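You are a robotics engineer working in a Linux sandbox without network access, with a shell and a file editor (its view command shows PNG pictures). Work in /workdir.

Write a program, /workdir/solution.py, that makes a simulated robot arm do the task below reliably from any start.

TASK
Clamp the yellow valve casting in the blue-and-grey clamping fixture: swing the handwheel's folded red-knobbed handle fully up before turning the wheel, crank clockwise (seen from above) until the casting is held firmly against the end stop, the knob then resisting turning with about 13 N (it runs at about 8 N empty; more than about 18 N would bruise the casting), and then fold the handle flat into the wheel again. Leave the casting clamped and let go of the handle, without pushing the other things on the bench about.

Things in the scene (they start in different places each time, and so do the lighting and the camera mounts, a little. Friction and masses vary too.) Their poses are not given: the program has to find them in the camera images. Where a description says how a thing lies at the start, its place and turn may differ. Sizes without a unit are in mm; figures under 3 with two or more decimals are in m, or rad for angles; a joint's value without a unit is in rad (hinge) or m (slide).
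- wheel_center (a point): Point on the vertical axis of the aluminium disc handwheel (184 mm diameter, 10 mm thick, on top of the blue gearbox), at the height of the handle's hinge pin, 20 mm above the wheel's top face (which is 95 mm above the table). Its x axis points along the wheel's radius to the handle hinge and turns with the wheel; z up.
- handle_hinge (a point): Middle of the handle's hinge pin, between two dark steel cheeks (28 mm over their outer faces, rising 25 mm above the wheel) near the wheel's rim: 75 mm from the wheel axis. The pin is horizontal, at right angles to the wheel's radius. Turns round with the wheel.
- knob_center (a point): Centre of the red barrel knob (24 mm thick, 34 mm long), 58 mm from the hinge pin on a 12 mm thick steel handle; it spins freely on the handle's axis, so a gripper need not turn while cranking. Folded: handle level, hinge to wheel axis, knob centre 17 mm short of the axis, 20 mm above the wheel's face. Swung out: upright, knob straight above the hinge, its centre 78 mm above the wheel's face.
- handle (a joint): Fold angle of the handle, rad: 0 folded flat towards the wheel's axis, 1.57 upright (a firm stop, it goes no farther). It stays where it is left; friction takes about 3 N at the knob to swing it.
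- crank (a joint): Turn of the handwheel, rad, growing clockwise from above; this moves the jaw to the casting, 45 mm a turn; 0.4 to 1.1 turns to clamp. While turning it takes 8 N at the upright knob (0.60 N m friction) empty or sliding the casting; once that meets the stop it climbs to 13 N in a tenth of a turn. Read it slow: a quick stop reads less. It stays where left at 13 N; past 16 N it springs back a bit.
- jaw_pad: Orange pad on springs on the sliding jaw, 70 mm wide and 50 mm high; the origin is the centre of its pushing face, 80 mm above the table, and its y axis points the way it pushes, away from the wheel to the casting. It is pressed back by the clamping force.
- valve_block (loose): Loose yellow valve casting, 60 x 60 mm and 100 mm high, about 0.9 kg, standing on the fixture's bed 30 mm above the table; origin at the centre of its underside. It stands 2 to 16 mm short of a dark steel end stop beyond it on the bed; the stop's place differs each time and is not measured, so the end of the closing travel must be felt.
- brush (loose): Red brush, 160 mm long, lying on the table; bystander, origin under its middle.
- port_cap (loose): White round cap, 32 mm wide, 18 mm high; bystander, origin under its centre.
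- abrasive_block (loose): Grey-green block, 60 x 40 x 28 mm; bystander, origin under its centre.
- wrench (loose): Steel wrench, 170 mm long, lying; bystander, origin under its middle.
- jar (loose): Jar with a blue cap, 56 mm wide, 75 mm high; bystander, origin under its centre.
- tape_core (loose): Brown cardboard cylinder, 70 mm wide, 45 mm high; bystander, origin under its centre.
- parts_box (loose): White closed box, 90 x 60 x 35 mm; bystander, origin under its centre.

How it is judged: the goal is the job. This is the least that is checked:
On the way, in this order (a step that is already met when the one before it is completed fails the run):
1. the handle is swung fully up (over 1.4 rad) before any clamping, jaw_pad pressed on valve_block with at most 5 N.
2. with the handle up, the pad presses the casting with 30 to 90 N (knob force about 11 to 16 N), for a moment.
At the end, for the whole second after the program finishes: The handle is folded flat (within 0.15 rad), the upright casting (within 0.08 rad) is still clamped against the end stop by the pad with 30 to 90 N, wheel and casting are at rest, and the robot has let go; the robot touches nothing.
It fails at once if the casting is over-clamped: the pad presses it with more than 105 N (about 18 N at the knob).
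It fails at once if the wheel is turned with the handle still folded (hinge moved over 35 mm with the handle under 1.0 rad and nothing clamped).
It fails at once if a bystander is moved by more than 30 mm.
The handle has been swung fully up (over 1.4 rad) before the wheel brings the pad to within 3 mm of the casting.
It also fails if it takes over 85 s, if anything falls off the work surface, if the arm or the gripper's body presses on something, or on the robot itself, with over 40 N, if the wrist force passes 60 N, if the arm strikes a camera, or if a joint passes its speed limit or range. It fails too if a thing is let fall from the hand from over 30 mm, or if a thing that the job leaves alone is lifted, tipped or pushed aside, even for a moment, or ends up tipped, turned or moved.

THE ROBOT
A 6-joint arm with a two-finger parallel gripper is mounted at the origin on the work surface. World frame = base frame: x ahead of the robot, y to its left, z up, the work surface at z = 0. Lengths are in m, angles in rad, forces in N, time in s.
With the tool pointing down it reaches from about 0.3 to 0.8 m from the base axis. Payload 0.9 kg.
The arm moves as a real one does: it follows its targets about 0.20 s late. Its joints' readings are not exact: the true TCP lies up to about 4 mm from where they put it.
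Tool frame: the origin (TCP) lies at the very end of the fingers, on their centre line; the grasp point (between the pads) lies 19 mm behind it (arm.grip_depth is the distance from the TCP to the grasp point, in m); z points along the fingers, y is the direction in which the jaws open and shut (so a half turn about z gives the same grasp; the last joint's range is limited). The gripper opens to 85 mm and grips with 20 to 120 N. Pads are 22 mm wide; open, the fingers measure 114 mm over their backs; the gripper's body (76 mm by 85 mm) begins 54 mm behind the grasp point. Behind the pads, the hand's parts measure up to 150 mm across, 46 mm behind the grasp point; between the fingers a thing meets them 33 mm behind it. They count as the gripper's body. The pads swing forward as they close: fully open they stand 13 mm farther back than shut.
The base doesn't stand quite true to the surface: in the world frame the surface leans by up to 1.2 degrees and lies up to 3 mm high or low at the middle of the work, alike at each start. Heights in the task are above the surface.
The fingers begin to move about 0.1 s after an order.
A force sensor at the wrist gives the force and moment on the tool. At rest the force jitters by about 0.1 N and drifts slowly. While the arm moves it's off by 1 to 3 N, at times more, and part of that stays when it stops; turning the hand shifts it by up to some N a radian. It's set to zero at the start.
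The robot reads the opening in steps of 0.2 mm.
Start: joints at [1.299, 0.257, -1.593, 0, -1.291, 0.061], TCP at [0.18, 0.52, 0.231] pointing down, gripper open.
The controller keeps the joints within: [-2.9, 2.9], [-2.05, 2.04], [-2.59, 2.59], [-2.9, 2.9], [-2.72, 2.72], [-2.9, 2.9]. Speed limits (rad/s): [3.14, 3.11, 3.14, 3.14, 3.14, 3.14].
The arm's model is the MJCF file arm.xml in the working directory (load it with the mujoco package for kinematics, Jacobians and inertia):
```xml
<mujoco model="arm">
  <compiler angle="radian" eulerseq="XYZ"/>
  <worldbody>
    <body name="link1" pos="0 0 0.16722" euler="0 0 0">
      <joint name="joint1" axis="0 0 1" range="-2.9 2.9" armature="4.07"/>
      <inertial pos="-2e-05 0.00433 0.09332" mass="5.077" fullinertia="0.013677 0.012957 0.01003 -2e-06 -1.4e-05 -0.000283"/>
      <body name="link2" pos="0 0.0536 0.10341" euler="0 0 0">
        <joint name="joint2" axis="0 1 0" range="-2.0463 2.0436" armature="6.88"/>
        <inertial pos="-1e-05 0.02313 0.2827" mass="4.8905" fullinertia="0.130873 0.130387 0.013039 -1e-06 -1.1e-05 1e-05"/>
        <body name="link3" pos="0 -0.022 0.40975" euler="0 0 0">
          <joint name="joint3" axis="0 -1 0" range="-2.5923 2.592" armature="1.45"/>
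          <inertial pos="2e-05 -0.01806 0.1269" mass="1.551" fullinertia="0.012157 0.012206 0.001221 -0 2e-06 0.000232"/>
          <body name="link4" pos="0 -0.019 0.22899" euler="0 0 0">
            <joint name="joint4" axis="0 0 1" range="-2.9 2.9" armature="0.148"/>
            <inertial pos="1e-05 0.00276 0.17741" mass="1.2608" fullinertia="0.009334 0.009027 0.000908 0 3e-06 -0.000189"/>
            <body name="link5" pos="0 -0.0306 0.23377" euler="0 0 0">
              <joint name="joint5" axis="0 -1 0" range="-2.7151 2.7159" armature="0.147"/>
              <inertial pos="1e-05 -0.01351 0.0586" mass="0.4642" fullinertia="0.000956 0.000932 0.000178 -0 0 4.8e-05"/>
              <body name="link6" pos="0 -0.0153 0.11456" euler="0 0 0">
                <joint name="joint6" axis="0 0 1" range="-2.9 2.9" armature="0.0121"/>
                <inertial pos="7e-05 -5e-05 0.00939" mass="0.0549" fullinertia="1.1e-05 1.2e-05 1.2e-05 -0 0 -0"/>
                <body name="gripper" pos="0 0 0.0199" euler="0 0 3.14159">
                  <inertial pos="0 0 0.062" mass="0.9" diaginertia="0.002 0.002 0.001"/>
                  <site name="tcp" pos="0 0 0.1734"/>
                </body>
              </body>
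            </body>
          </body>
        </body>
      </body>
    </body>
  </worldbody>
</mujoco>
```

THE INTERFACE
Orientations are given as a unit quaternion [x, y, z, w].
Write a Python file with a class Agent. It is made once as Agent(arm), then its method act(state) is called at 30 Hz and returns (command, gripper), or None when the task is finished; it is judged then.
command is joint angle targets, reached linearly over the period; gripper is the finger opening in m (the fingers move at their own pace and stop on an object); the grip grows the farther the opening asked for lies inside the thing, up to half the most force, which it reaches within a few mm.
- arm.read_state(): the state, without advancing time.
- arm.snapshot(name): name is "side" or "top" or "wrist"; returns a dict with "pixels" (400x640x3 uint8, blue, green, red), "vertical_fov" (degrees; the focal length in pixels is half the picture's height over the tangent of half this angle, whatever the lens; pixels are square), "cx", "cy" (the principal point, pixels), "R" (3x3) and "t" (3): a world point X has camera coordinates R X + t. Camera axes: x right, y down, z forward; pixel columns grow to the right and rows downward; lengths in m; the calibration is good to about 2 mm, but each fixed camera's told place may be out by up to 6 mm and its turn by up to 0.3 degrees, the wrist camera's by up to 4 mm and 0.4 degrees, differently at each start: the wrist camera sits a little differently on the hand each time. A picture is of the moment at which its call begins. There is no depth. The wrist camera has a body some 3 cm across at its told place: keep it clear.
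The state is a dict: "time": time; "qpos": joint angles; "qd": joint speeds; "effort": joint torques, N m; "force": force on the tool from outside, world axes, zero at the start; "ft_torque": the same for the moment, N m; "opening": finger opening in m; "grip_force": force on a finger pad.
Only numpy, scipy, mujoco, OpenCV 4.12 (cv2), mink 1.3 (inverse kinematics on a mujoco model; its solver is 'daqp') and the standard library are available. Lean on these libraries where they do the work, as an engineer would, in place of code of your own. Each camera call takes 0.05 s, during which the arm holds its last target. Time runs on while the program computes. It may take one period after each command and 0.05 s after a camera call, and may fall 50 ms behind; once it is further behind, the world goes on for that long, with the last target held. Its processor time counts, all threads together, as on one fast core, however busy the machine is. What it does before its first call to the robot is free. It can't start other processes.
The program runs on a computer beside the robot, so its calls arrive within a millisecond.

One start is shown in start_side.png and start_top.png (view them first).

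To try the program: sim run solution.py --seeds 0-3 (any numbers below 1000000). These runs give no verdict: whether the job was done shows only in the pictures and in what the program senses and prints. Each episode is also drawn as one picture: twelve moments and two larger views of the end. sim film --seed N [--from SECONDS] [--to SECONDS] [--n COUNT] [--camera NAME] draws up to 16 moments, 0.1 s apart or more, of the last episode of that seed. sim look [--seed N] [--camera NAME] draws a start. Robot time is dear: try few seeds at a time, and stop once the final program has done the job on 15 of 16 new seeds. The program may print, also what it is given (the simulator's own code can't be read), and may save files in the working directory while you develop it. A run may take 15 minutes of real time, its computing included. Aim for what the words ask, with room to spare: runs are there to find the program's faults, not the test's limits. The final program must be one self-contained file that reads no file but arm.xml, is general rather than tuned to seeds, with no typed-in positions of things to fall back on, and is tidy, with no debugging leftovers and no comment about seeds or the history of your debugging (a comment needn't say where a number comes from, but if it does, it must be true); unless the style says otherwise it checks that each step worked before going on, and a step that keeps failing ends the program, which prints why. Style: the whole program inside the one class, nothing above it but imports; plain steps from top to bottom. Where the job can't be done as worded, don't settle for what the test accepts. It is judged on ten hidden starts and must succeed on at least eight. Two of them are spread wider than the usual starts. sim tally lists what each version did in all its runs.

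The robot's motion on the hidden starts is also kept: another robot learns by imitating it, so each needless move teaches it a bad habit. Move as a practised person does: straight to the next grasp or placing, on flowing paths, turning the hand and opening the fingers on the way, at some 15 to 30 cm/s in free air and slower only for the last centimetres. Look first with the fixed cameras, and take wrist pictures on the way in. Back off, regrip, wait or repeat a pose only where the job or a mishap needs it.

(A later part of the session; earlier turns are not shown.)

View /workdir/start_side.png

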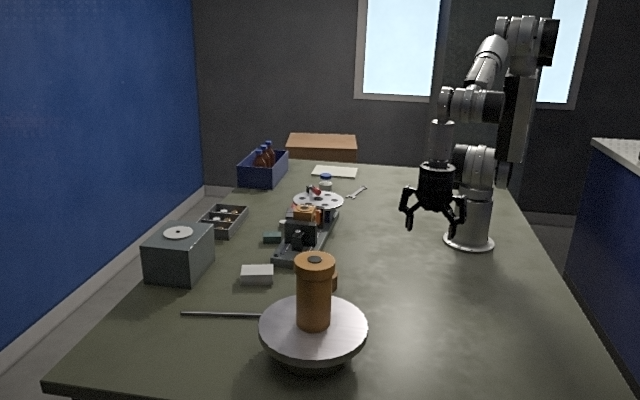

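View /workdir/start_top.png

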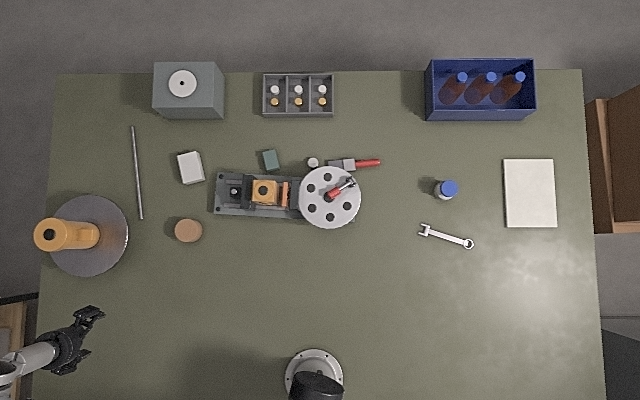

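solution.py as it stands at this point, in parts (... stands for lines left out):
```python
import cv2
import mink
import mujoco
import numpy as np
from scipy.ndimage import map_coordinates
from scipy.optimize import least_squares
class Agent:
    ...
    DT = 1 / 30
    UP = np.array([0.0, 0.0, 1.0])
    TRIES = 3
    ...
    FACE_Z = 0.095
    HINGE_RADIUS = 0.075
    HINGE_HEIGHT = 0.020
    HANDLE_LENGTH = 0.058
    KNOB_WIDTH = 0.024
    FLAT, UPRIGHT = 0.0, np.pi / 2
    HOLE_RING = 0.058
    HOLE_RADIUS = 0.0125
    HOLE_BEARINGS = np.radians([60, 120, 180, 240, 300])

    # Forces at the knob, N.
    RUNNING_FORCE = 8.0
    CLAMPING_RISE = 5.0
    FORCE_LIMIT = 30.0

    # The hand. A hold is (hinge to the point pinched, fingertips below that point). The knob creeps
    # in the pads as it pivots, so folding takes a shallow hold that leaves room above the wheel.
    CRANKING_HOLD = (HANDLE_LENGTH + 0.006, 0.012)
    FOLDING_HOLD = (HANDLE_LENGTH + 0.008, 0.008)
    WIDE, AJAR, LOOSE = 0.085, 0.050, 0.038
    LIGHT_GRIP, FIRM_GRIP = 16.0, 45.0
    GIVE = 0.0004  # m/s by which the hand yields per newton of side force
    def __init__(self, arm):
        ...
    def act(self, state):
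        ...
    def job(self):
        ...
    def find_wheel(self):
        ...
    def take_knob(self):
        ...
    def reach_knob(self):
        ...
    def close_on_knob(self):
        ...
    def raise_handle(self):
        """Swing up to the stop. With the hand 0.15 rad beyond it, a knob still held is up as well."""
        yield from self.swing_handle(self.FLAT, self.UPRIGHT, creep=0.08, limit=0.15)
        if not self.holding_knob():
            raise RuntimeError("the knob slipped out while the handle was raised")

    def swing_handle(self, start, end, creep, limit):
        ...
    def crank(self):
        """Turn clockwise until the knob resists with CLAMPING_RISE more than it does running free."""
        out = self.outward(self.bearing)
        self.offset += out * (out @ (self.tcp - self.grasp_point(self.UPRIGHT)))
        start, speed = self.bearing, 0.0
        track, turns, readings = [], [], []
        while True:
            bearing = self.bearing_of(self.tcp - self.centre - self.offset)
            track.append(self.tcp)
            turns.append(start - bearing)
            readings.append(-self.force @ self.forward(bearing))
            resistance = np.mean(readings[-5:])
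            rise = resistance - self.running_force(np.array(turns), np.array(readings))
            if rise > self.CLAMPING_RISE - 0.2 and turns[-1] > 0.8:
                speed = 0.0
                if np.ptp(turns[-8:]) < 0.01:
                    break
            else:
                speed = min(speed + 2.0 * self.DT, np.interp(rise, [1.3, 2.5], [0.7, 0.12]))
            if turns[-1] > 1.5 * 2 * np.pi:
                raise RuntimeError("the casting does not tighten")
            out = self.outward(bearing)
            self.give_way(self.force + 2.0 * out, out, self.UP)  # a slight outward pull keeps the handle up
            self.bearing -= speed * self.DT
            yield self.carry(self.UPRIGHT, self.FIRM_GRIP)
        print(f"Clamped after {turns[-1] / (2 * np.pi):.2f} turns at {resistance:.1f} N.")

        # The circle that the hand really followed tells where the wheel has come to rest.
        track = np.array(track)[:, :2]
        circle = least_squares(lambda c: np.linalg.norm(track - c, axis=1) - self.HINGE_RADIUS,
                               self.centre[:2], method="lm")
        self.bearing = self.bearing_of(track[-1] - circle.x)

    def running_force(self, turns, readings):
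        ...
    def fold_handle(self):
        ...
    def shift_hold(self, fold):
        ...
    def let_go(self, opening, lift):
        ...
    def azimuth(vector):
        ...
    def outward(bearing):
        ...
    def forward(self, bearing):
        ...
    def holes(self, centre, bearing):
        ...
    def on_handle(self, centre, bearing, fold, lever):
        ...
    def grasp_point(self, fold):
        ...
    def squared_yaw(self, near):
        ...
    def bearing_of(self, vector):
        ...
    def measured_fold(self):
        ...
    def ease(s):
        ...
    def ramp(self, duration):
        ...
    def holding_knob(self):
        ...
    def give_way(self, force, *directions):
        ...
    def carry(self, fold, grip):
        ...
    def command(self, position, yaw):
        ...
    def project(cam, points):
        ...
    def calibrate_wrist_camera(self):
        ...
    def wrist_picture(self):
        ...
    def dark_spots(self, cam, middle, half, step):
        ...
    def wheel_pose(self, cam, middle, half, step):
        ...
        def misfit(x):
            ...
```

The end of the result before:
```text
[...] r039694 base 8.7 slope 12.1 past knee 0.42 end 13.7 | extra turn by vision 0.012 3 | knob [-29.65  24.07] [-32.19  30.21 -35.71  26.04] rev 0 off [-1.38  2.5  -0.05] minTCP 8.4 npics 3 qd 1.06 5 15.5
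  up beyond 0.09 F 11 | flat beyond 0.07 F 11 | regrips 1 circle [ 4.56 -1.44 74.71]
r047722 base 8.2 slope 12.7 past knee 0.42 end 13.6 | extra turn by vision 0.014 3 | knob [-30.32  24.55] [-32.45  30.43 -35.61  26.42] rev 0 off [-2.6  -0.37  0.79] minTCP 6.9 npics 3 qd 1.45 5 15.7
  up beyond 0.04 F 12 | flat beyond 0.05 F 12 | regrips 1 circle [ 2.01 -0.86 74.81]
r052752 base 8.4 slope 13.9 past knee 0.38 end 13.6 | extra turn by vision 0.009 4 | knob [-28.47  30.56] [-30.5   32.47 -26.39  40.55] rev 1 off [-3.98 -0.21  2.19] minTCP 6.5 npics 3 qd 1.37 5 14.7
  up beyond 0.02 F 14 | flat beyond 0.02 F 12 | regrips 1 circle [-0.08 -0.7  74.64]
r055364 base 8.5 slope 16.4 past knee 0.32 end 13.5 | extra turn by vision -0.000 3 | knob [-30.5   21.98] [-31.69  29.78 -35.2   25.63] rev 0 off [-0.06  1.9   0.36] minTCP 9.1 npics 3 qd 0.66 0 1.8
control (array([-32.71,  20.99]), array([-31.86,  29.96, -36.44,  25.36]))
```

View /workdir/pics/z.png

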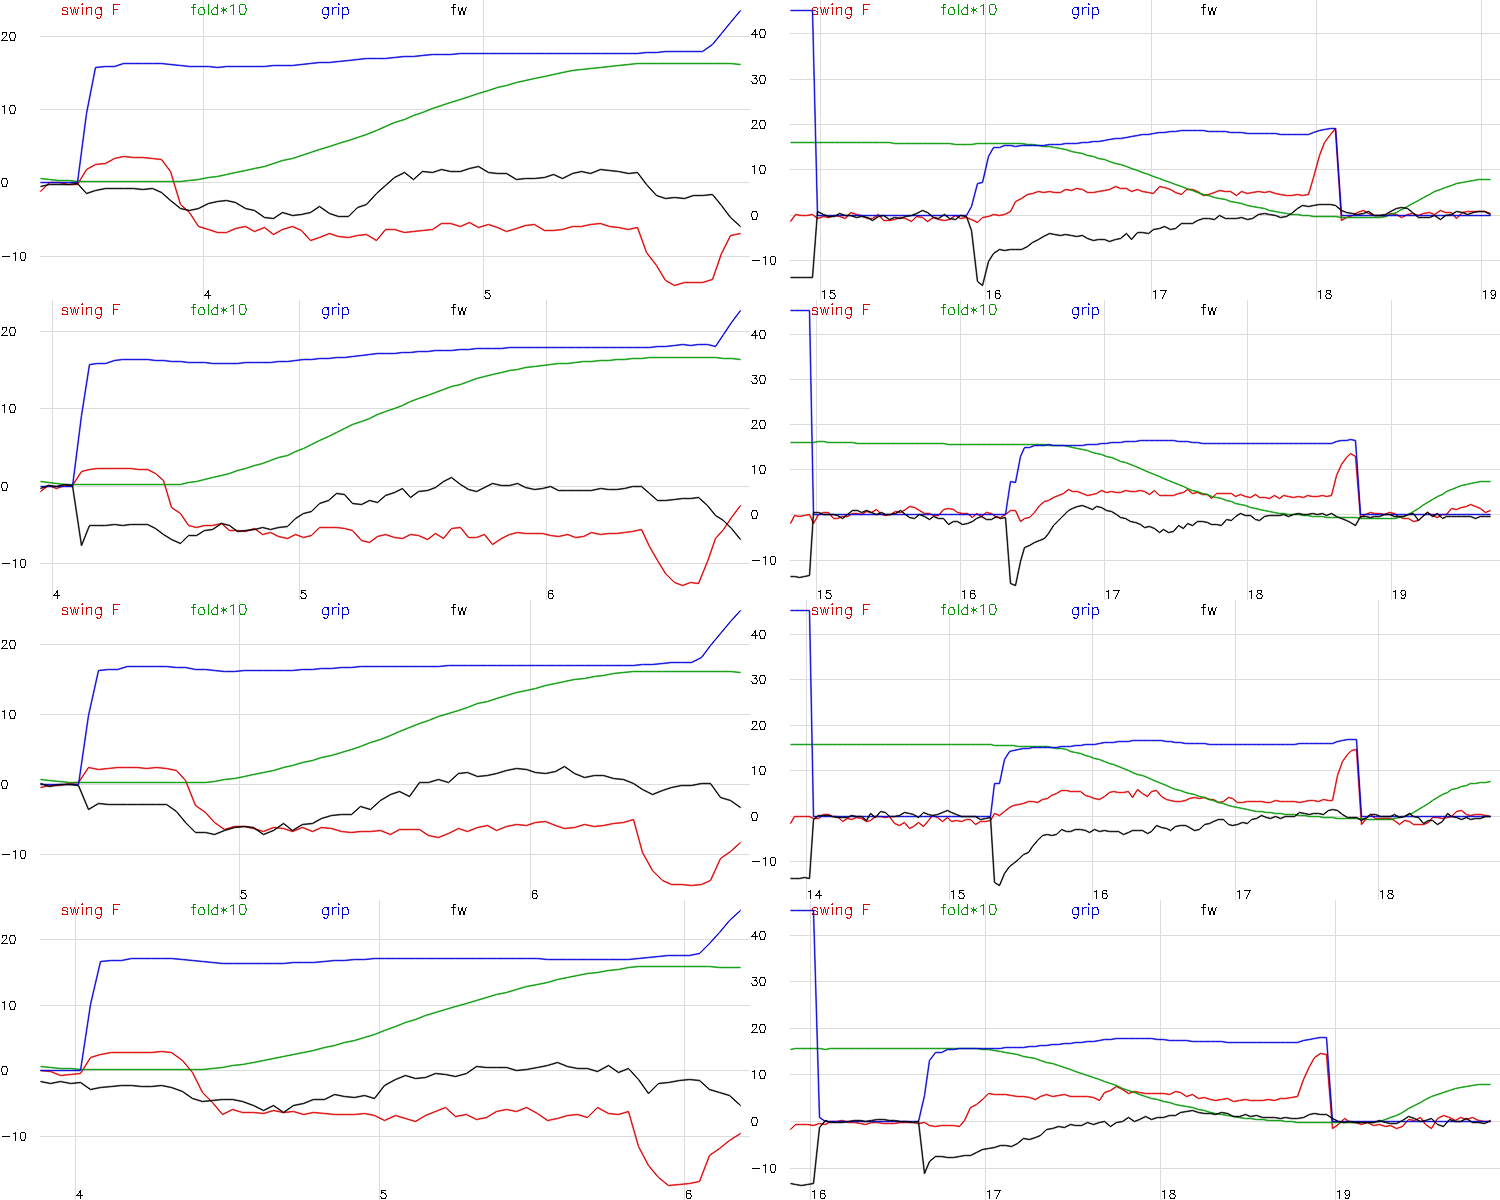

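```bash
cd /workdir; python - <<'E'
s=open('solution.py').read()
def rep(a,b):
    global s
    assert s.count(a)==1,a
    s=s.replace(a,b)
rep("self.bearing_of(track[-1] - circle.x)","self.bearing_of(track[-1] - circle.x) + 0.02")
rep("tells where the wheel has come to rest.","tells where the wheel has come to rest;\n        # under load the hand leads the knob a little.")
rep("FORCE_LIMIT = 30.0","FORCE_LIMIT = 35.0")
rep("creep=0.08, limit=0.15","creep=0.06, limit=0.15")
open('solution.py','w').write(s)
E
sed -n 1,265p solution.py; sim run solution.py --seeds 300-307
```

```text
import cv2
import mink
import mujoco
import numpy as np
from scipy.ndimage import map_coordinates
from scipy.optimize import least_squares


class Agent:
    """Raises the handwheel's handle, cranks the casting tight by feel, and folds the handle again.

    The hand points down throughout; the knob pivots between lightly closed pads during the two
    swings. Each step is a generator of one command per period.
    """

    DT = 1 / 30
    UP = np.array([0.0, 0.0, 1.0])
    TRIES = 3

    # The handwheel. Its pose is the middle of its top face and the bearing of the hinge from there.
    FACE_Z = 0.095
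    HINGE_RADIUS = 0.075
    HINGE_HEIGHT = 0.020
    HANDLE_LENGTH = 0.058
    KNOB_WIDTH = 0.024
    FLAT, UPRIGHT = 0.0, np.pi / 2
    HOLE_RING = 0.058
    HOLE_RADIUS = 0.0125
    HOLE_BEARINGS = np.radians([60, 120, 180, 240, 300])

    # Forces at the knob, N.
    RUNNING_FORCE = 8.0
    CLAMPING_RISE = 5.0
    FORCE_LIMIT = 35.0

    # The hand. A hold is (hinge to the point pinched, fingertips below that point). The knob creeps
    # in the pads as it pivots, so folding takes a shallow hold that leaves room above the wheel.
    CRANKING_HOLD = (HANDLE_LENGTH + 0.006, 0.012)
    FOLDING_HOLD = (HANDLE_LENGTH + 0.008, 0.008)
    WIDE, AJAR, LOOSE = 0.085, 0.050, 0.038
    LIGHT_GRIP, FIRM_GRIP = 16.0, 45.0
    GIVE = 0.0004  # m/s by which the hand yields per newton of side force

    def __init__(self, arm):
        self.arm = arm
        model = mujoco.MjModel.from_xml_path("arm.xml")
        self.measured = mink.Configuration(model)
        self.commanded = mink.Configuration(model)
        self.tcp_task = mink.FrameTask("tcp", "site", position_cost=1.0, orientation_cost=0.3)
        self.limits = [mink.ConfigurationLimit(model)]
        self.force_zero = np.zeros(3)
        self.offset = np.zeros(3)  # of the hand's path from where the cameras put it
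        self.steps = self.job()

    def act(self, state):
        self.state = state
        self.measured.update(state["qpos"])
        pose = self.measured.get_transform_frame_to_world("tcp", "site")
        self.tcp, self.tool = pose.translation(), pose.rotation().as_matrix()
        self.force = state["force"] - self.force_zero
        return next(self.steps, None)

    # ---- The job ----

    def job(self):
        self.commanded.update(self.state["qpos"])
        self.target, self.yaw = self.tcp, self.azimuth(self.tool[:, 0])
        self.opening = self.WIDE
        try:
            self.find_wheel()
            self.calibrate_wrist_camera()
            yield from self.take_knob()
            yield from self.raise_handle()
            yield from self.crank()
            yield from self.fold_handle()
            yield from self.let_go(self.AJAR, 0.07)
            print("Done: casting clamped, handle folded.")
        except RuntimeError as failure:
            print("Stopped:", failure)
            yield from self.let_go(self.AJAR, 0.07)

    def find_wheel(self):
        """First estimate of the wheel's pose, from the top camera's view of the arm's whole reach."""
        for _ in range(self.TRIES):
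            pose = self.wheel_pose(self.arm.snapshot("top"), np.array([0.4, 0, self.FACE_Z]), 0.6, 0.0025)
            if pose:
                self.centre, self.bearing = pose
                return
        raise RuntimeError("the top camera does not show the handwheel")

    def take_knob(self):
        self.lever, self.depth = self.CRANKING_HOLD
        for _ in range(self.TRIES):
            yield from self.reach_knob()
            yield from self.close_on_knob()
            if self.holding_knob():
                return
            yield from self.let_go(self.WIDE, 0.12)
        raise RuntimeError("the fingers keep missing the knob")

    def reach_knob(self):
        """One curve over the bench and down round the knob, corrected by a wrist picture on the way."""
        start, start_yaw = self.target, self.yaw
        goal = self.grasp_point(self.FLAT)
        yaw = self.squared_yaw(self.azimuth(goal))
        s, speed, seen, misses = 0.0, 0.0, False, 0
        while s < 1:
            if not seen and np.linalg.norm((self.tcp - goal)[:2]) < max(0.08 - 0.015 * misses, 0.035):
                pose = self.wheel_pose(self.wrist_picture(), self.centre, 0.11, 0.001)
                if pose:
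                    self.centre, self.bearing = pose
                    self.opening, seen = self.AJAR, True
                elif (misses := misses + 1) > 2 * self.TRIES:
                    raise RuntimeError("the wrist camera does not show the handwheel")
            goal = goal + 0.2 * (self.grasp_point(self.FLAT) - goal)
            yaw += 0.2 * (self.squared_yaw(yaw) - yaw)
            above = goal + 0.15 * self.UP
            knots = np.linspace(0, 1, 200)
            path = above + np.outer((1 - knots) ** 3, start - above) + np.outer(knots ** 3, goal - above)
            length = np.r_[0, np.cumsum(np.linalg.norm(np.diff(path, axis=0), axis=1))]
            done, stop = np.interp([s, 1.0 if seen else 0.7], knots, length)
            speed = min(speed + 0.6 * self.DT, 0.28, np.sqrt(0.6 * max(stop - done, 0)))
            s = np.interp(done + speed * self.DT, length, knots)
            position = above + (1 - s) ** 3 * (start - above) + s ** 3 * (goal - above)
            turned = self.ease(min(1, done / length[-1] / 0.75))
            yield self.command(position, start_yaw + turned * (yaw - start_yaw))

    def close_on_knob(self):
        """Close lightly, zeroing the force sensor just before the pads touch."""
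        self.opening = self.KNOB_WIDTH - 0.0009
        free = [self.state["force"]]
        for _ in range(30):
            yield self.command(self.target, self.yaw)
            if self.state["opening"] > self.KNOB_WIDTH + 0.002 and self.state["grip_force"] < 1:
                free.append(self.state["force"])
            elif self.holding_knob():
                break
        self.force_zero = np.mean(free[-4:], axis=0)

    def raise_handle(self):
        """Swing up to the stop. With the hand 0.15 rad beyond it, a knob still held is up as well."""
        yield from self.swing_handle(self.FLAT, self.UPRIGHT, creep=0.06, limit=0.15)
        if not self.holding_knob():
            raise RuntimeError("the knob slipped out while the handle was raised")

    def swing_handle(self, start, end, creep, limit):
        """Carry the knob round the hinge, then press on slowly until the handle's stop is felt.

        creep is how far past the end the hand is likely to meet the stop, limit how far it may go.
        Returns whether the stop was felt.
        """
        sense, span = np.sign(end - start), abs(end - start)
        swing = self.ramp(0.8 + 0.6 * span)
        steady = 0.2 * self.DT * np.arange(len(swing) + 45)
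        pushes = []
        for angle in (span + creep - steady[len(swing)]) * np.r_[swing, np.ones(45)] + steady:
            fold, out = self.measured_fold(), self.outward(self.bearing)
            along = np.sin(fold) * self.UP - np.cos(fold) * out
            raising = np.cos(fold) * self.UP + np.sin(fold) * out
            pushes.append(-sense * self.force @ raising)
            beyond = sense * (fold - end)
            felt = beyond > -0.1 and np.mean(pushes[-3:]) > max(np.median(pushes[-30:]), 5.0) + 2.5
            if felt or beyond > limit:
                return felt
            self.give_way(self.force, along, self.forward(self.bearing))
            yield self.carry(start + sense * angle, self.LIGHT_GRIP)
        raise RuntimeError(f"the handle sticks at {self.measured_fold():.2f} rad")

    def crank(self):
        """Turn clockwise until the knob resists with CLAMPING_RISE more than it does running free."""
        out = self.outward(self.bearing)
        self.offset += out * (out @ (self.tcp - self.grasp_point(self.UPRIGHT)))
        start, speed = self.bearing, 0.0
        track, turns, readings = [], [], []
        while True:
            bearing = self.bearing_of(self.tcp - self.centre - self.offset)
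            track.append(self.tcp)
            turns.append(start - bearing)
            readings.append(-self.force @ self.forward(bearing))
            resistance = np.mean(readings[-5:])
            rise = resistance - self.running_force(np.array(turns), np.array(readings))
            if rise > self.CLAMPING_RISE - 0.2 and turns[-1] > 0.8:
                speed = 0.0
                if np.ptp(turns[-8:]) < 0.01:
                    break
            else:
                speed = min(speed + 2.0 * self.DT, np.interp(rise, [1.3, 2.5], [0.7, 0.12]))
            if turns[-1] > 1.5 * 2 * np.pi:
                raise RuntimeError("the casting does not tighten")
            out = self.outward(bearing)
            self.give_way(self.force + 2.0 * out, out, self.UP)  # a slight outward pull keeps the handle up
            self.bearing -= speed * self.DT
            yield self.carry(self.UPRIGHT, self.FIRM_GRIP)
        print(f"Clamped after {turns[-1] / (2 * np.pi):.2f} turns at {resistance:.1f} N.")

        # The circle that the hand really followed tells where the wheel has come to rest;
        # under load the hand leads the knob a little.
        track = np.array(track)[:, :2]
        circle = least_squares(lambda c: np.linalg.norm(track - c, axis=1) - self.HINGE_RADIUS,
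                               self.centre[:2], method="lm")
        self.bearing = self.bearing_of(track[-1] - circle.x) + 0.02

    def running_force(self, turns, readings):
        """The free-running resistance, read far enough back to lie before any clamping."""
        before = (turns > max(0.15, turns[-1] - 1.6)) & (turns < turns[-1] - 0.6)
        if before.sum() < 10:
            return self.RUNNING_FORCE
        return np.clip(np.median(readings[before]), self.RUNNING_FORCE - 2, self.RUNNING_FORCE + 2)

    def fold_handle(self):
        """Fold down to the stop; if the fingertips near the wheel first, take the knob higher and go on."""
        self.lever, self.depth = self.FOLDING_HOLD
        fold = self.UPRIGHT
        for _ in range(self.TRIES):
            yield from self.shift_hold(fold)
            if (yield from self.swing_handle(fold, self.FLAT, creep=0.04, limit=0.13)):
                return
            fold = 0.15
        raise RuntimeError("the handle does not come down on to its stop")

    def shift_hold(self, fold):
        """Ease the pads off, turn the hand until the jaws close along the hinge pin, and close again."""
        self.offset, self.opening = np.zeros(3), self.LOOSE
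        ahead = self.azimuth(self.centre)
        start, goal = self.tcp, self.grasp_point(fold)
        start_yaw = self.yaw
        yaw = self.squared_yaw(np.clip(start_yaw, ahead - 0.95, ahead + 0.95))  # within the last joint's range
        for s in self.ramp(0.5 + 0.6 * abs(yaw - start_yaw)):
            yield self.command(start + s * (goal - start), start_yaw + s * (yaw - start_yaw))
        yield from self.close_on_knob()
        if not self.holding_knob():
            raise RuntimeError("the knob is not between the fingers for folding")

    def let_go(self, opening, lift):
        """Stop pressing, open the fingers and rise clear."""
        self.target, self.opening = self.tcp, opening
        for _ in range(30):
            if self.state["opening"] > self.KNOB_WIDTH + 0.002:
                break
            yield self.command(self.target, self.yaw)
        start = self.target
        for s in np.r_[self.ramp(0.7), np.ones(6)]:
            yield self.command(start + s * lift * self.UP, self.yaw)

    # ---- Geometry of the wheel ----

    @staticmethod
    def azimuth(vector):
        return np.arctan2(vector[1], vector[0])

    @staticmethod
    def outward(bearing):
        return np.stack([np.cos(bearing), np.sin(bearing), np.zeros_like(bearing)], axis=-1)

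    def forward(self, bearing):
        """The way the hinge moves when the wheel turns clockwise."""
        return self.outward(bearing - np.pi / 2)

    def holes(self, centre, bearing):
        return centre + self.HOLE_RING * self.outward(bearing + self.HOLE_BEARINGS)

    def on_handle(self, centre, bearing, fold, lever):
        """The point on the handle's axis at a given distance from the hinge."""
        radius = self.HINGE_RADIUS - lever * np.cos(fold)
        height = self.HINGE_HEIGHT + lever * np.sin(fold)
seed 300: ran (20.85 s)
  peaks (forces smoothed over 0.04 s; joint_speed as a share of its limit): {'wrist_N': 17.52, 'joint_speed': 0.3}
  printed:
    Clamped after 0.92 turns at 13.6 N.
    Done: casting clamped, handle folded.
seed 301: ran (20.95 s)
  peaks (forces smoothed over 0.04 s; joint_speed as a share of its limit): {'wrist_N': 17.42, 'joint_speed': 0.38}
  printed:
    Clamped after 0.86 turns at 13.6 N.
    Done: casting clamped, handle folded.
seed 302: ran (18.82 s)
  peaks (forces smoothed over 0.04 s; joint_speed as a share of its limit): {'wrist_N': 20.35, 'joint_speed': 0.37}
  printed:
    Clamped after 0.58 turns at 13.1 N.
    Done: casting clamped, handle folded.
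seed 303: ran (20.78 s)
  peaks (forces smoothed over 0.04 s; joint_speed as a share of its limit): {'wrist_N': 17.87, 'joint_speed': 0.48}
  printed:
    Clamped after 0.76 turns at 13.5 N.
    Done: casting clamped, handle folded.
seed 304: ran (21.52 s)
  peaks (forces smoothed over 0.04 s; joint_speed as a share of its limit): {'wrist_N': 18.22, 'joint_speed': 0.23}
  printed:
    Clamped after 1.02 turns at 13.5 N.
    Done: casting clamped, handle folded.
seed 305: ran (20.75 s)
  peaks (forces smoothed over 0.04 s; joint_speed as a share of its limit): {'wrist_N': 16.17, 'joint_speed': 0.33}
  printed:
    Clamped after 0.89 turns at 14.0 N.
    Done: casting clamped, handle folded.
seed 306: ran (20.85 s)
  peaks (forces smoothed over 0.04 s; joint_speed as a share of its limit): {'wrist_N': 15.96, 'joint_speed': 0.46}
  printed:
    Clamped after 0.78 turns at 13.3 N.
    Done: casting clamped, handle folded.
seed 307: ran (17.58 s)
  peaks (forces smoothed over 0.04 s; joint_speed as a share of its limit): {'wrist_N': 17.94, 'joint_speed': 0.43}
  printed:
    Clamped after 0.56 turns at 13.0 N.
    Done: casting clamped, handle folded.
seed 300 drawn, picture: /workdir/pics/film_24_300.png
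seed 301 drawn, picture: /workdir/pics/film_24_301.png
seed 302 drawn, picture: /workdir/pics/film_24_302.png
seed 303 drawn, picture: /workdir/pics/film_24_303.png
seed 304 drawn, picture: /workdir/pics/film_24_304.png
seed 305 drawn, picture: /workdir/pics/film_24_305.png
seed 306 drawn, picture: /workdir/pics/film_24_306.png
seed 307 drawn, picture: /workdir/pics/film_24_307.png
8 run
```

```bash
cd /workdir; sim run solution.py --seeds 308-315 | grep -v drawn; sim tally; python - <<'E'
import cv2,glob,numpy as np
for j,r in enumerate((range(300,308),range(308,316))):
    T=[]
    for s in r:
        im=cv2.imread(glob.glob(f'pics/film_*_{s}.png')[0])[675:]
        t=np.hstack([im[:,:600],im[60:360,720:1120].repeat(1,0)[:,:,:].copy() if 0 else cv2.resize(im[90:315,760:1100],(400,450*265//450*450//265))[:450]]) if 0 else np.hstack([cv2.resize(im[:,:600],(480,360)),cv2.resize(im[70:340,740:1100],(480,360))])
        cv2.putText(t,str(s),(5,350),0,.8,(0,255,255),2);T.append(t)
    cv2.imwrite(f'pics/end{j}.png',np.vstack([np.hstack(T[i:i+2]) for i in range(0,8,2)]))
E
```

View /workdir/pics/end0.png

View /workdir/pics/end1.png

```text
seed 308: ran (19.65 s)
  peaks (forces smoothed over 0.04 s; joint_speed as a share of its limit): {'wrist_N': 16.13, 'joint_speed': 0.42}
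  printed:
    Clamped after 0.70 turns at 13.3 N.
    Done: casting clamped, handle folded.
seed 309: ran (20.32 s)
  peaks (forces smoothed over 0.04 s; joint_speed as a share of its limit): {'wrist_N': 15.95, 'joint_speed': 0.47}
  printed:
    Clamped after 0.78 turns at 13.4 N.
    Done: casting clamped, handle folded.
seed 310: ran (19.12 s)
  peaks (forces smoothed over 0.04 s; joint_speed as a share of its limit): {'wrist_N': 17.89, 'joint_speed': 0.44}
  printed:
    Clamped after 0.73 turns at 13.4 N.
    Done: casting clamped, handle folded.
seed 311: ran (21.38 s)
  peaks (forces smoothed over 0.04 s; joint_speed as a share of its limit): {'wrist_N': 25.59, 'joint_speed': 0.48}
  printed:
    Clamped after 0.77 turns at 14.4 N.
    Done: casting clamped, handle folded.
seed 312: ran (20.18 s)
  peaks (forces smoothed over 0.04 s; joint_speed as a share of its limit): {'wrist_N': 17.03, 'joint_speed': 0.48}
  printed:
    Clamped after 0.77 turns at 13.4 N.
    Done: casting clamped, handle folded.
seed 313: ran (20.45 s)
  peaks (forces smoothed over 0.04 s; joint_speed as a share of its limit): {'wrist_N': 15.24, 'joint_speed': 0.43}
  printed:
    Clamped after 0.82 turns at 13.5 N.
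    Done: casting clamped, handle folded.
seed 314: ran (19.62 s)
  peaks (forces smoothed over 0.04 s; joint_speed as a share of its limit): {'wrist_N': 14.54, 'joint_speed': 0.39}
  printed:
    Clamped after 0.67 turns at 13.2 N.
    Done: casting clamped, handle folded.
seed 315: ran (20.25 s)
  peaks (forces smoothed over 0.04 s; joint_speed as a share of its limit): {'wrist_N': 16.63, 'joint_speed': 0.46}
  printed:
    Clamped after 0.78 turns at 13.7 N.
    Done: casting clamped, handle folded.
8 run
version 1, dev/probe0.py: 1 runs, on seeds 0; peak wrist force 0 N, highest fall 0 mm, largest shift of a thing to be left alone 0 mm
version 2, dev/logged.py: 1 runs, on seeds 0; peak wrist force 1 N, highest fall 0 mm, largest shift of a thing to be left alone 0 mm
version 3, dev/logged.py: 1 runs, on seeds 0; peak wrist force 25 N, highest fall 0 mm, largest shift of a thing to be left alone 0 mm
version 4, dev/logged.py: 3 runs, on seeds 1-3; peak wrist force 16 N, highest fall 0 mm, largest shift of a thing to be left alone 0 mm
version 5, dev/logged.py: 3 runs, on seeds 4-6; peak wrist force 23 N, highest fall 0 mm, largest shift of a thing to be left alone 0 mm
version 6, dev/logged.py: 3 runs, on seeds 6-7,154; peak wrist force 21 N, highest fall 0 mm, largest shift of a thing to be left alone 0 mm
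version 7, dev/logged.py: 4 runs, on seeds 200-203; peak wrist force 17 N, highest fall 0 mm, largest shift of a thing to be left alone 0 mm
version 8, solution.py as it stands: 16 runs, on seeds 300-315; peak wrist force 26 N, highest fall 0 mm, largest shift of a thing to be left alone 0 mm
```

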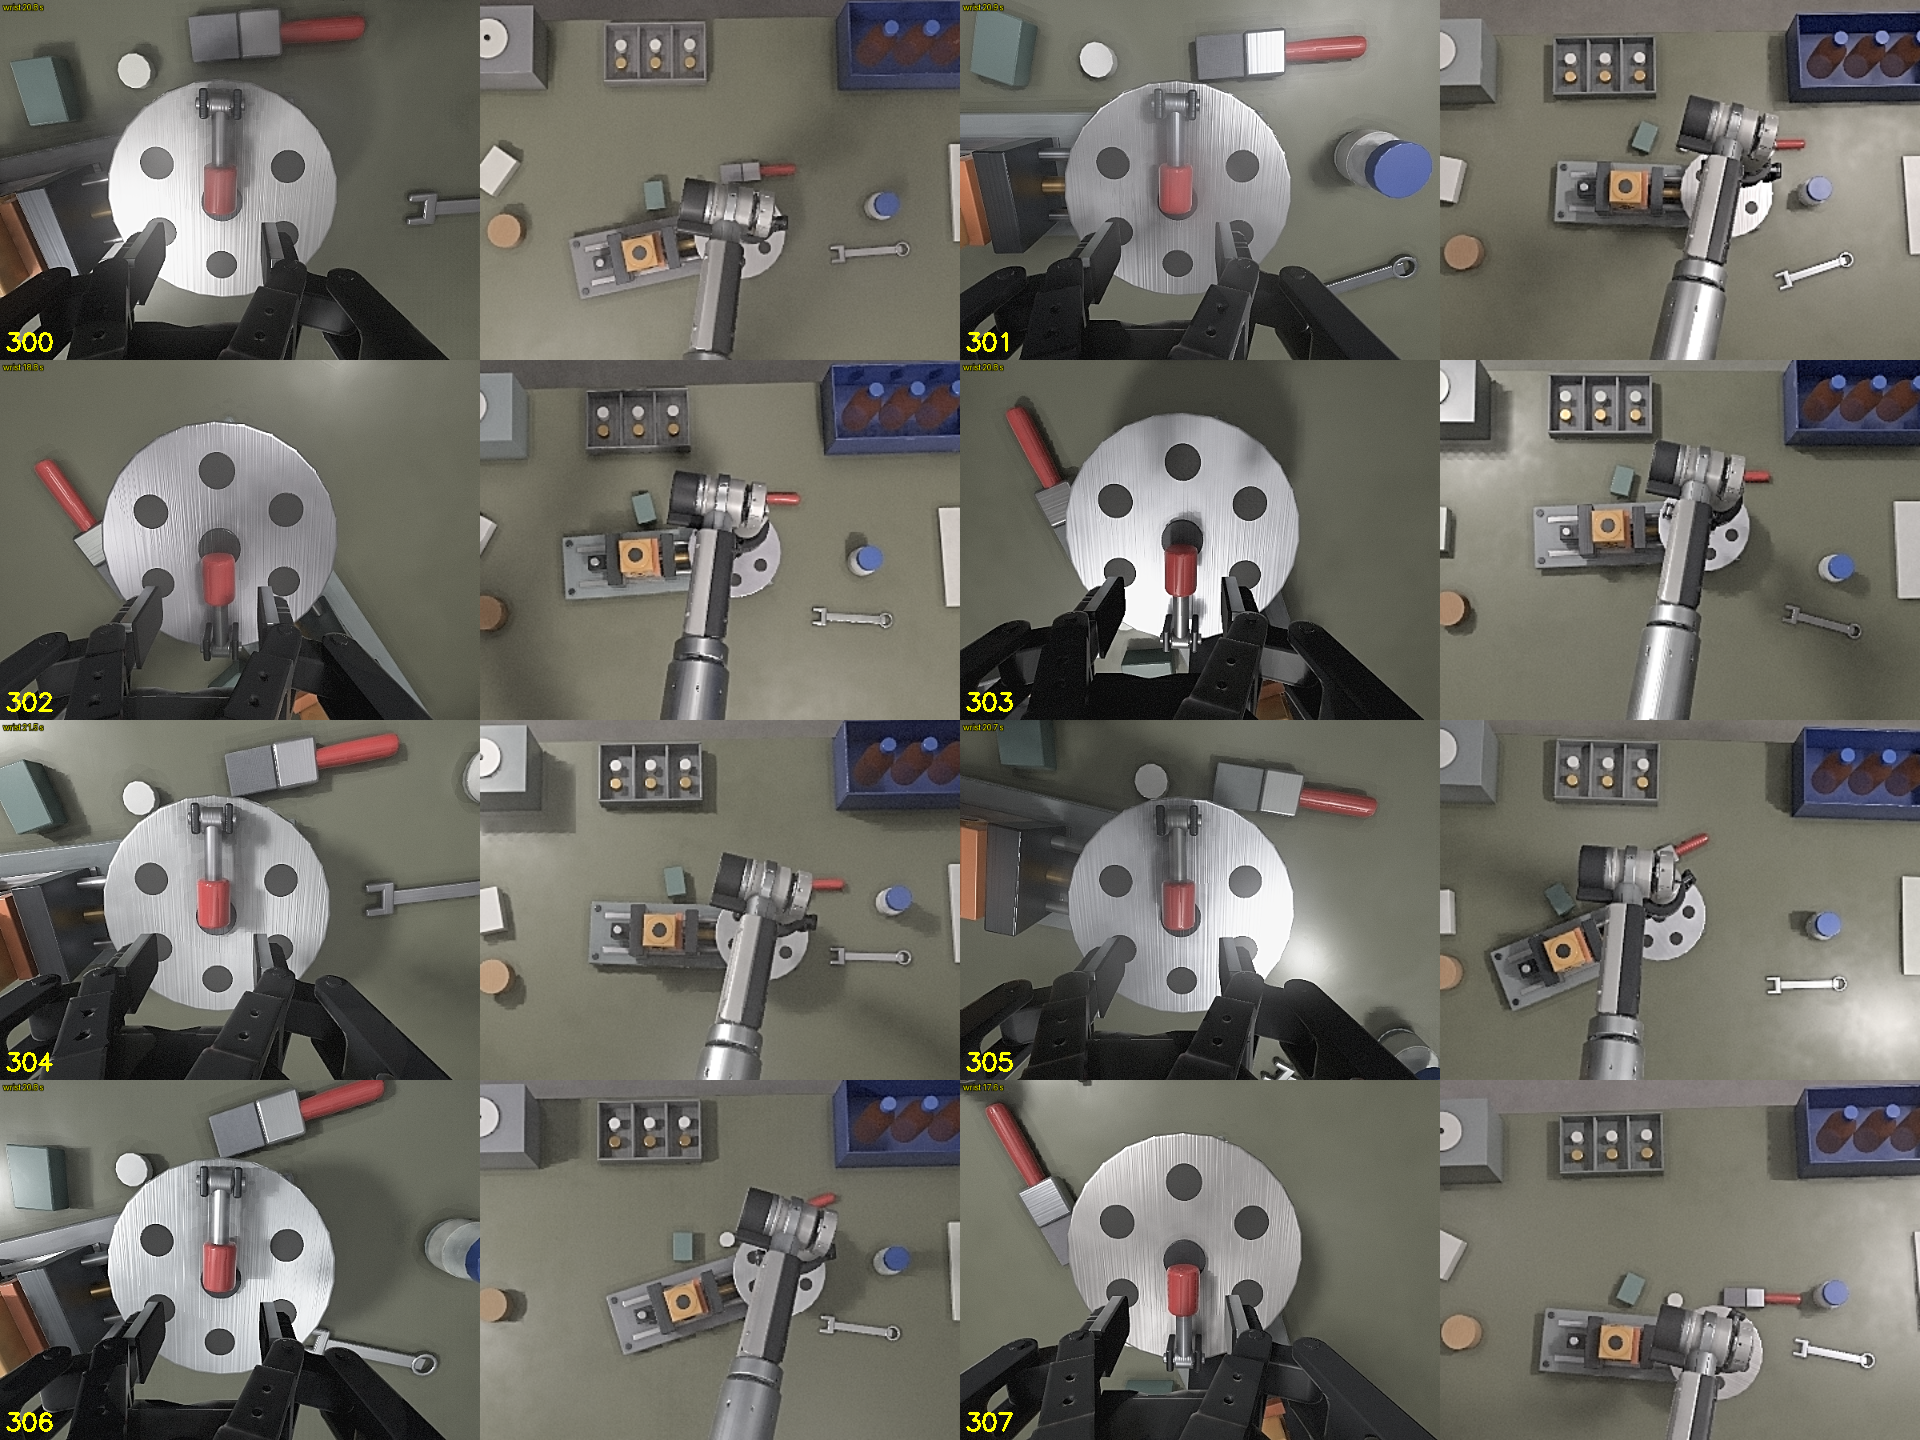

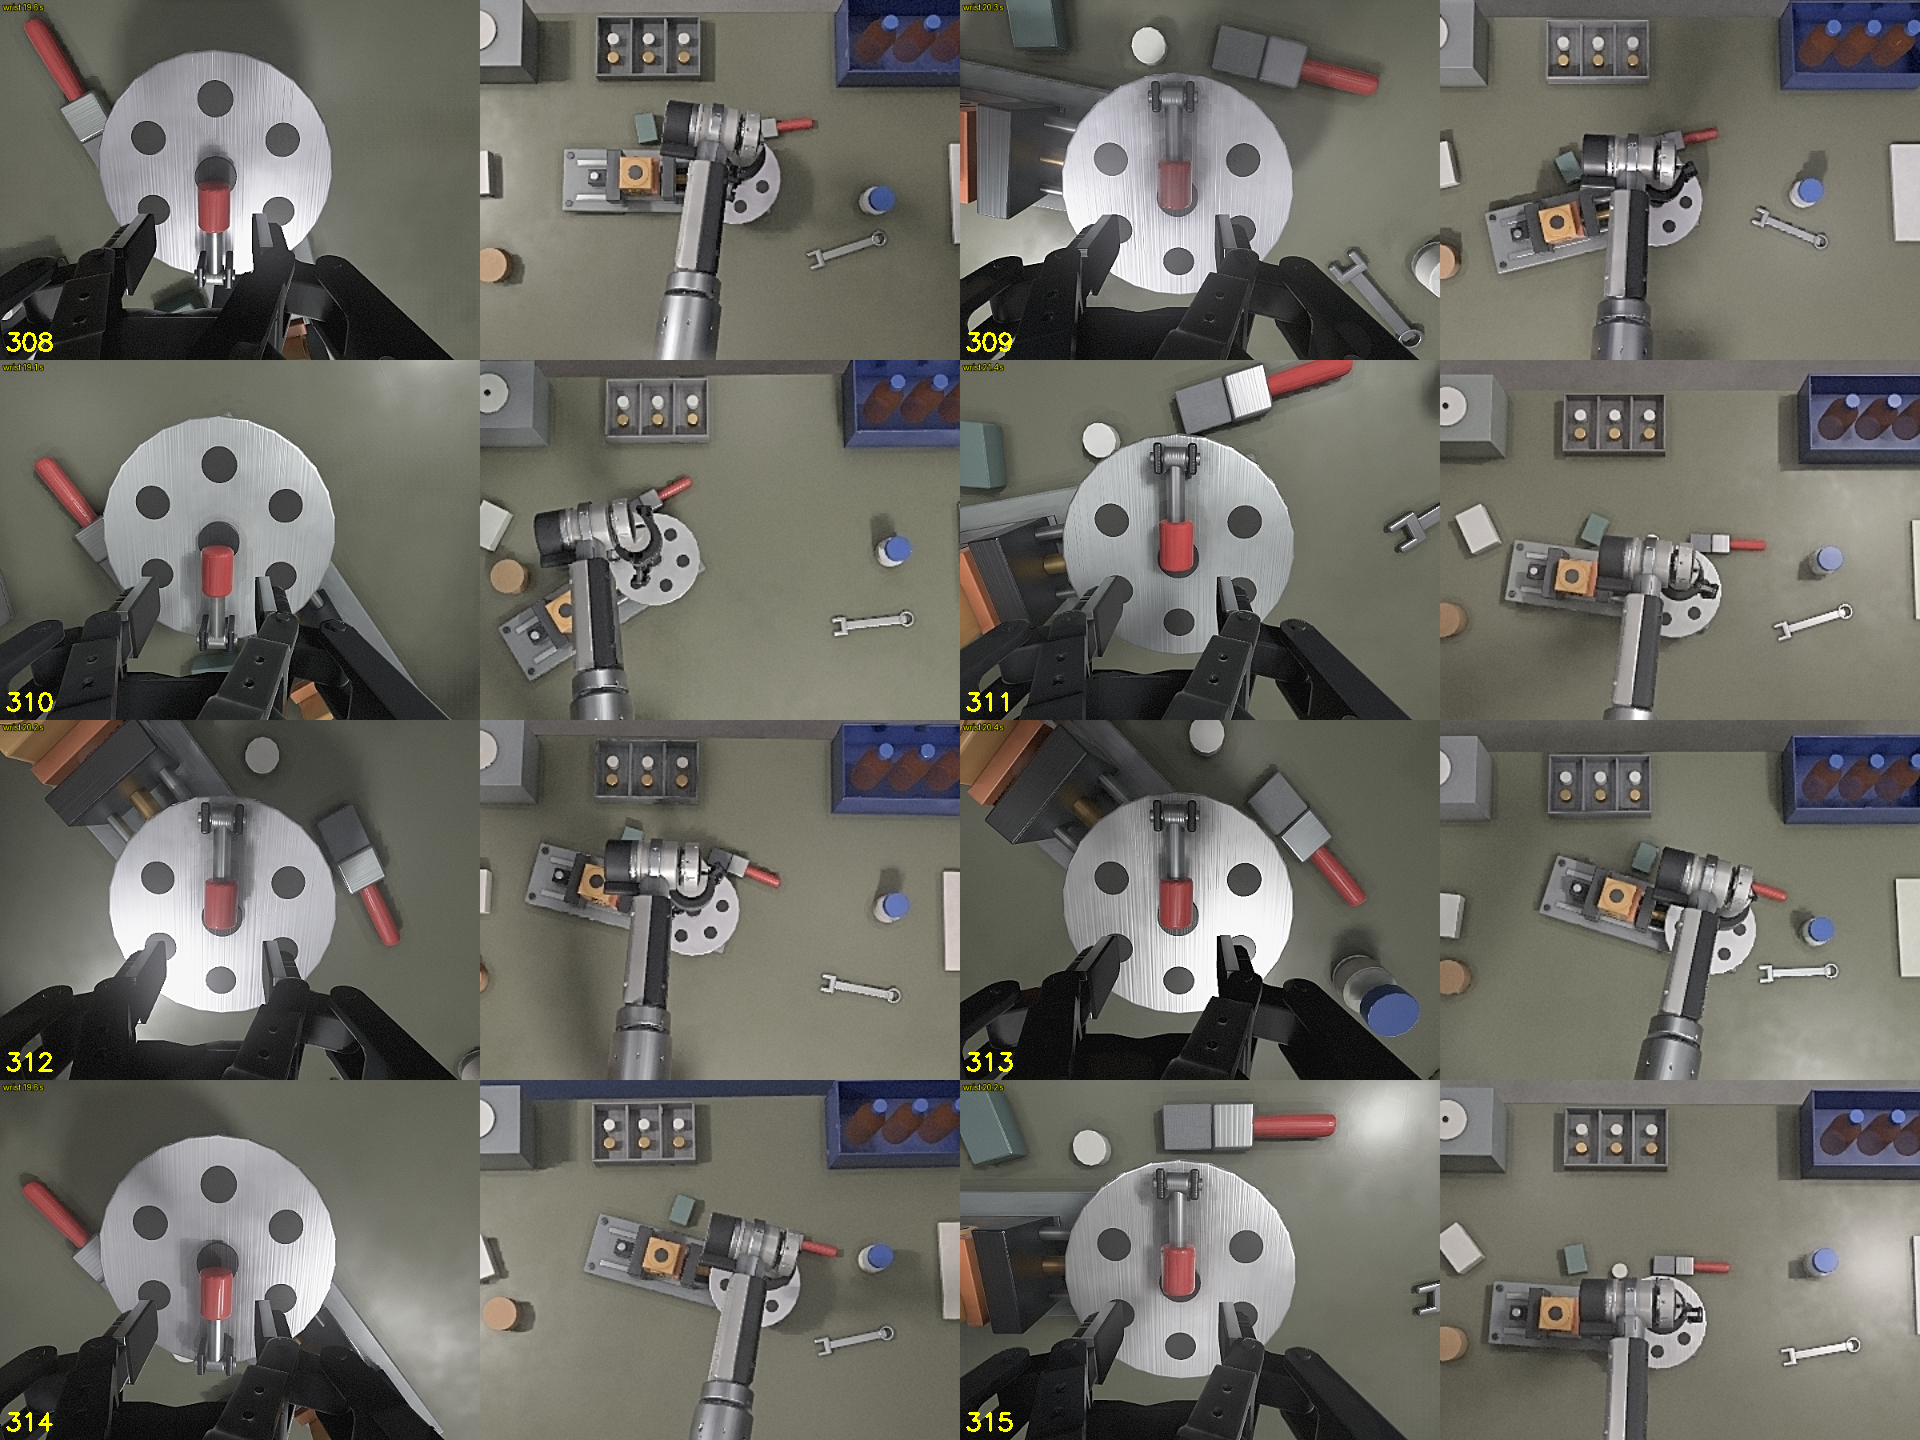

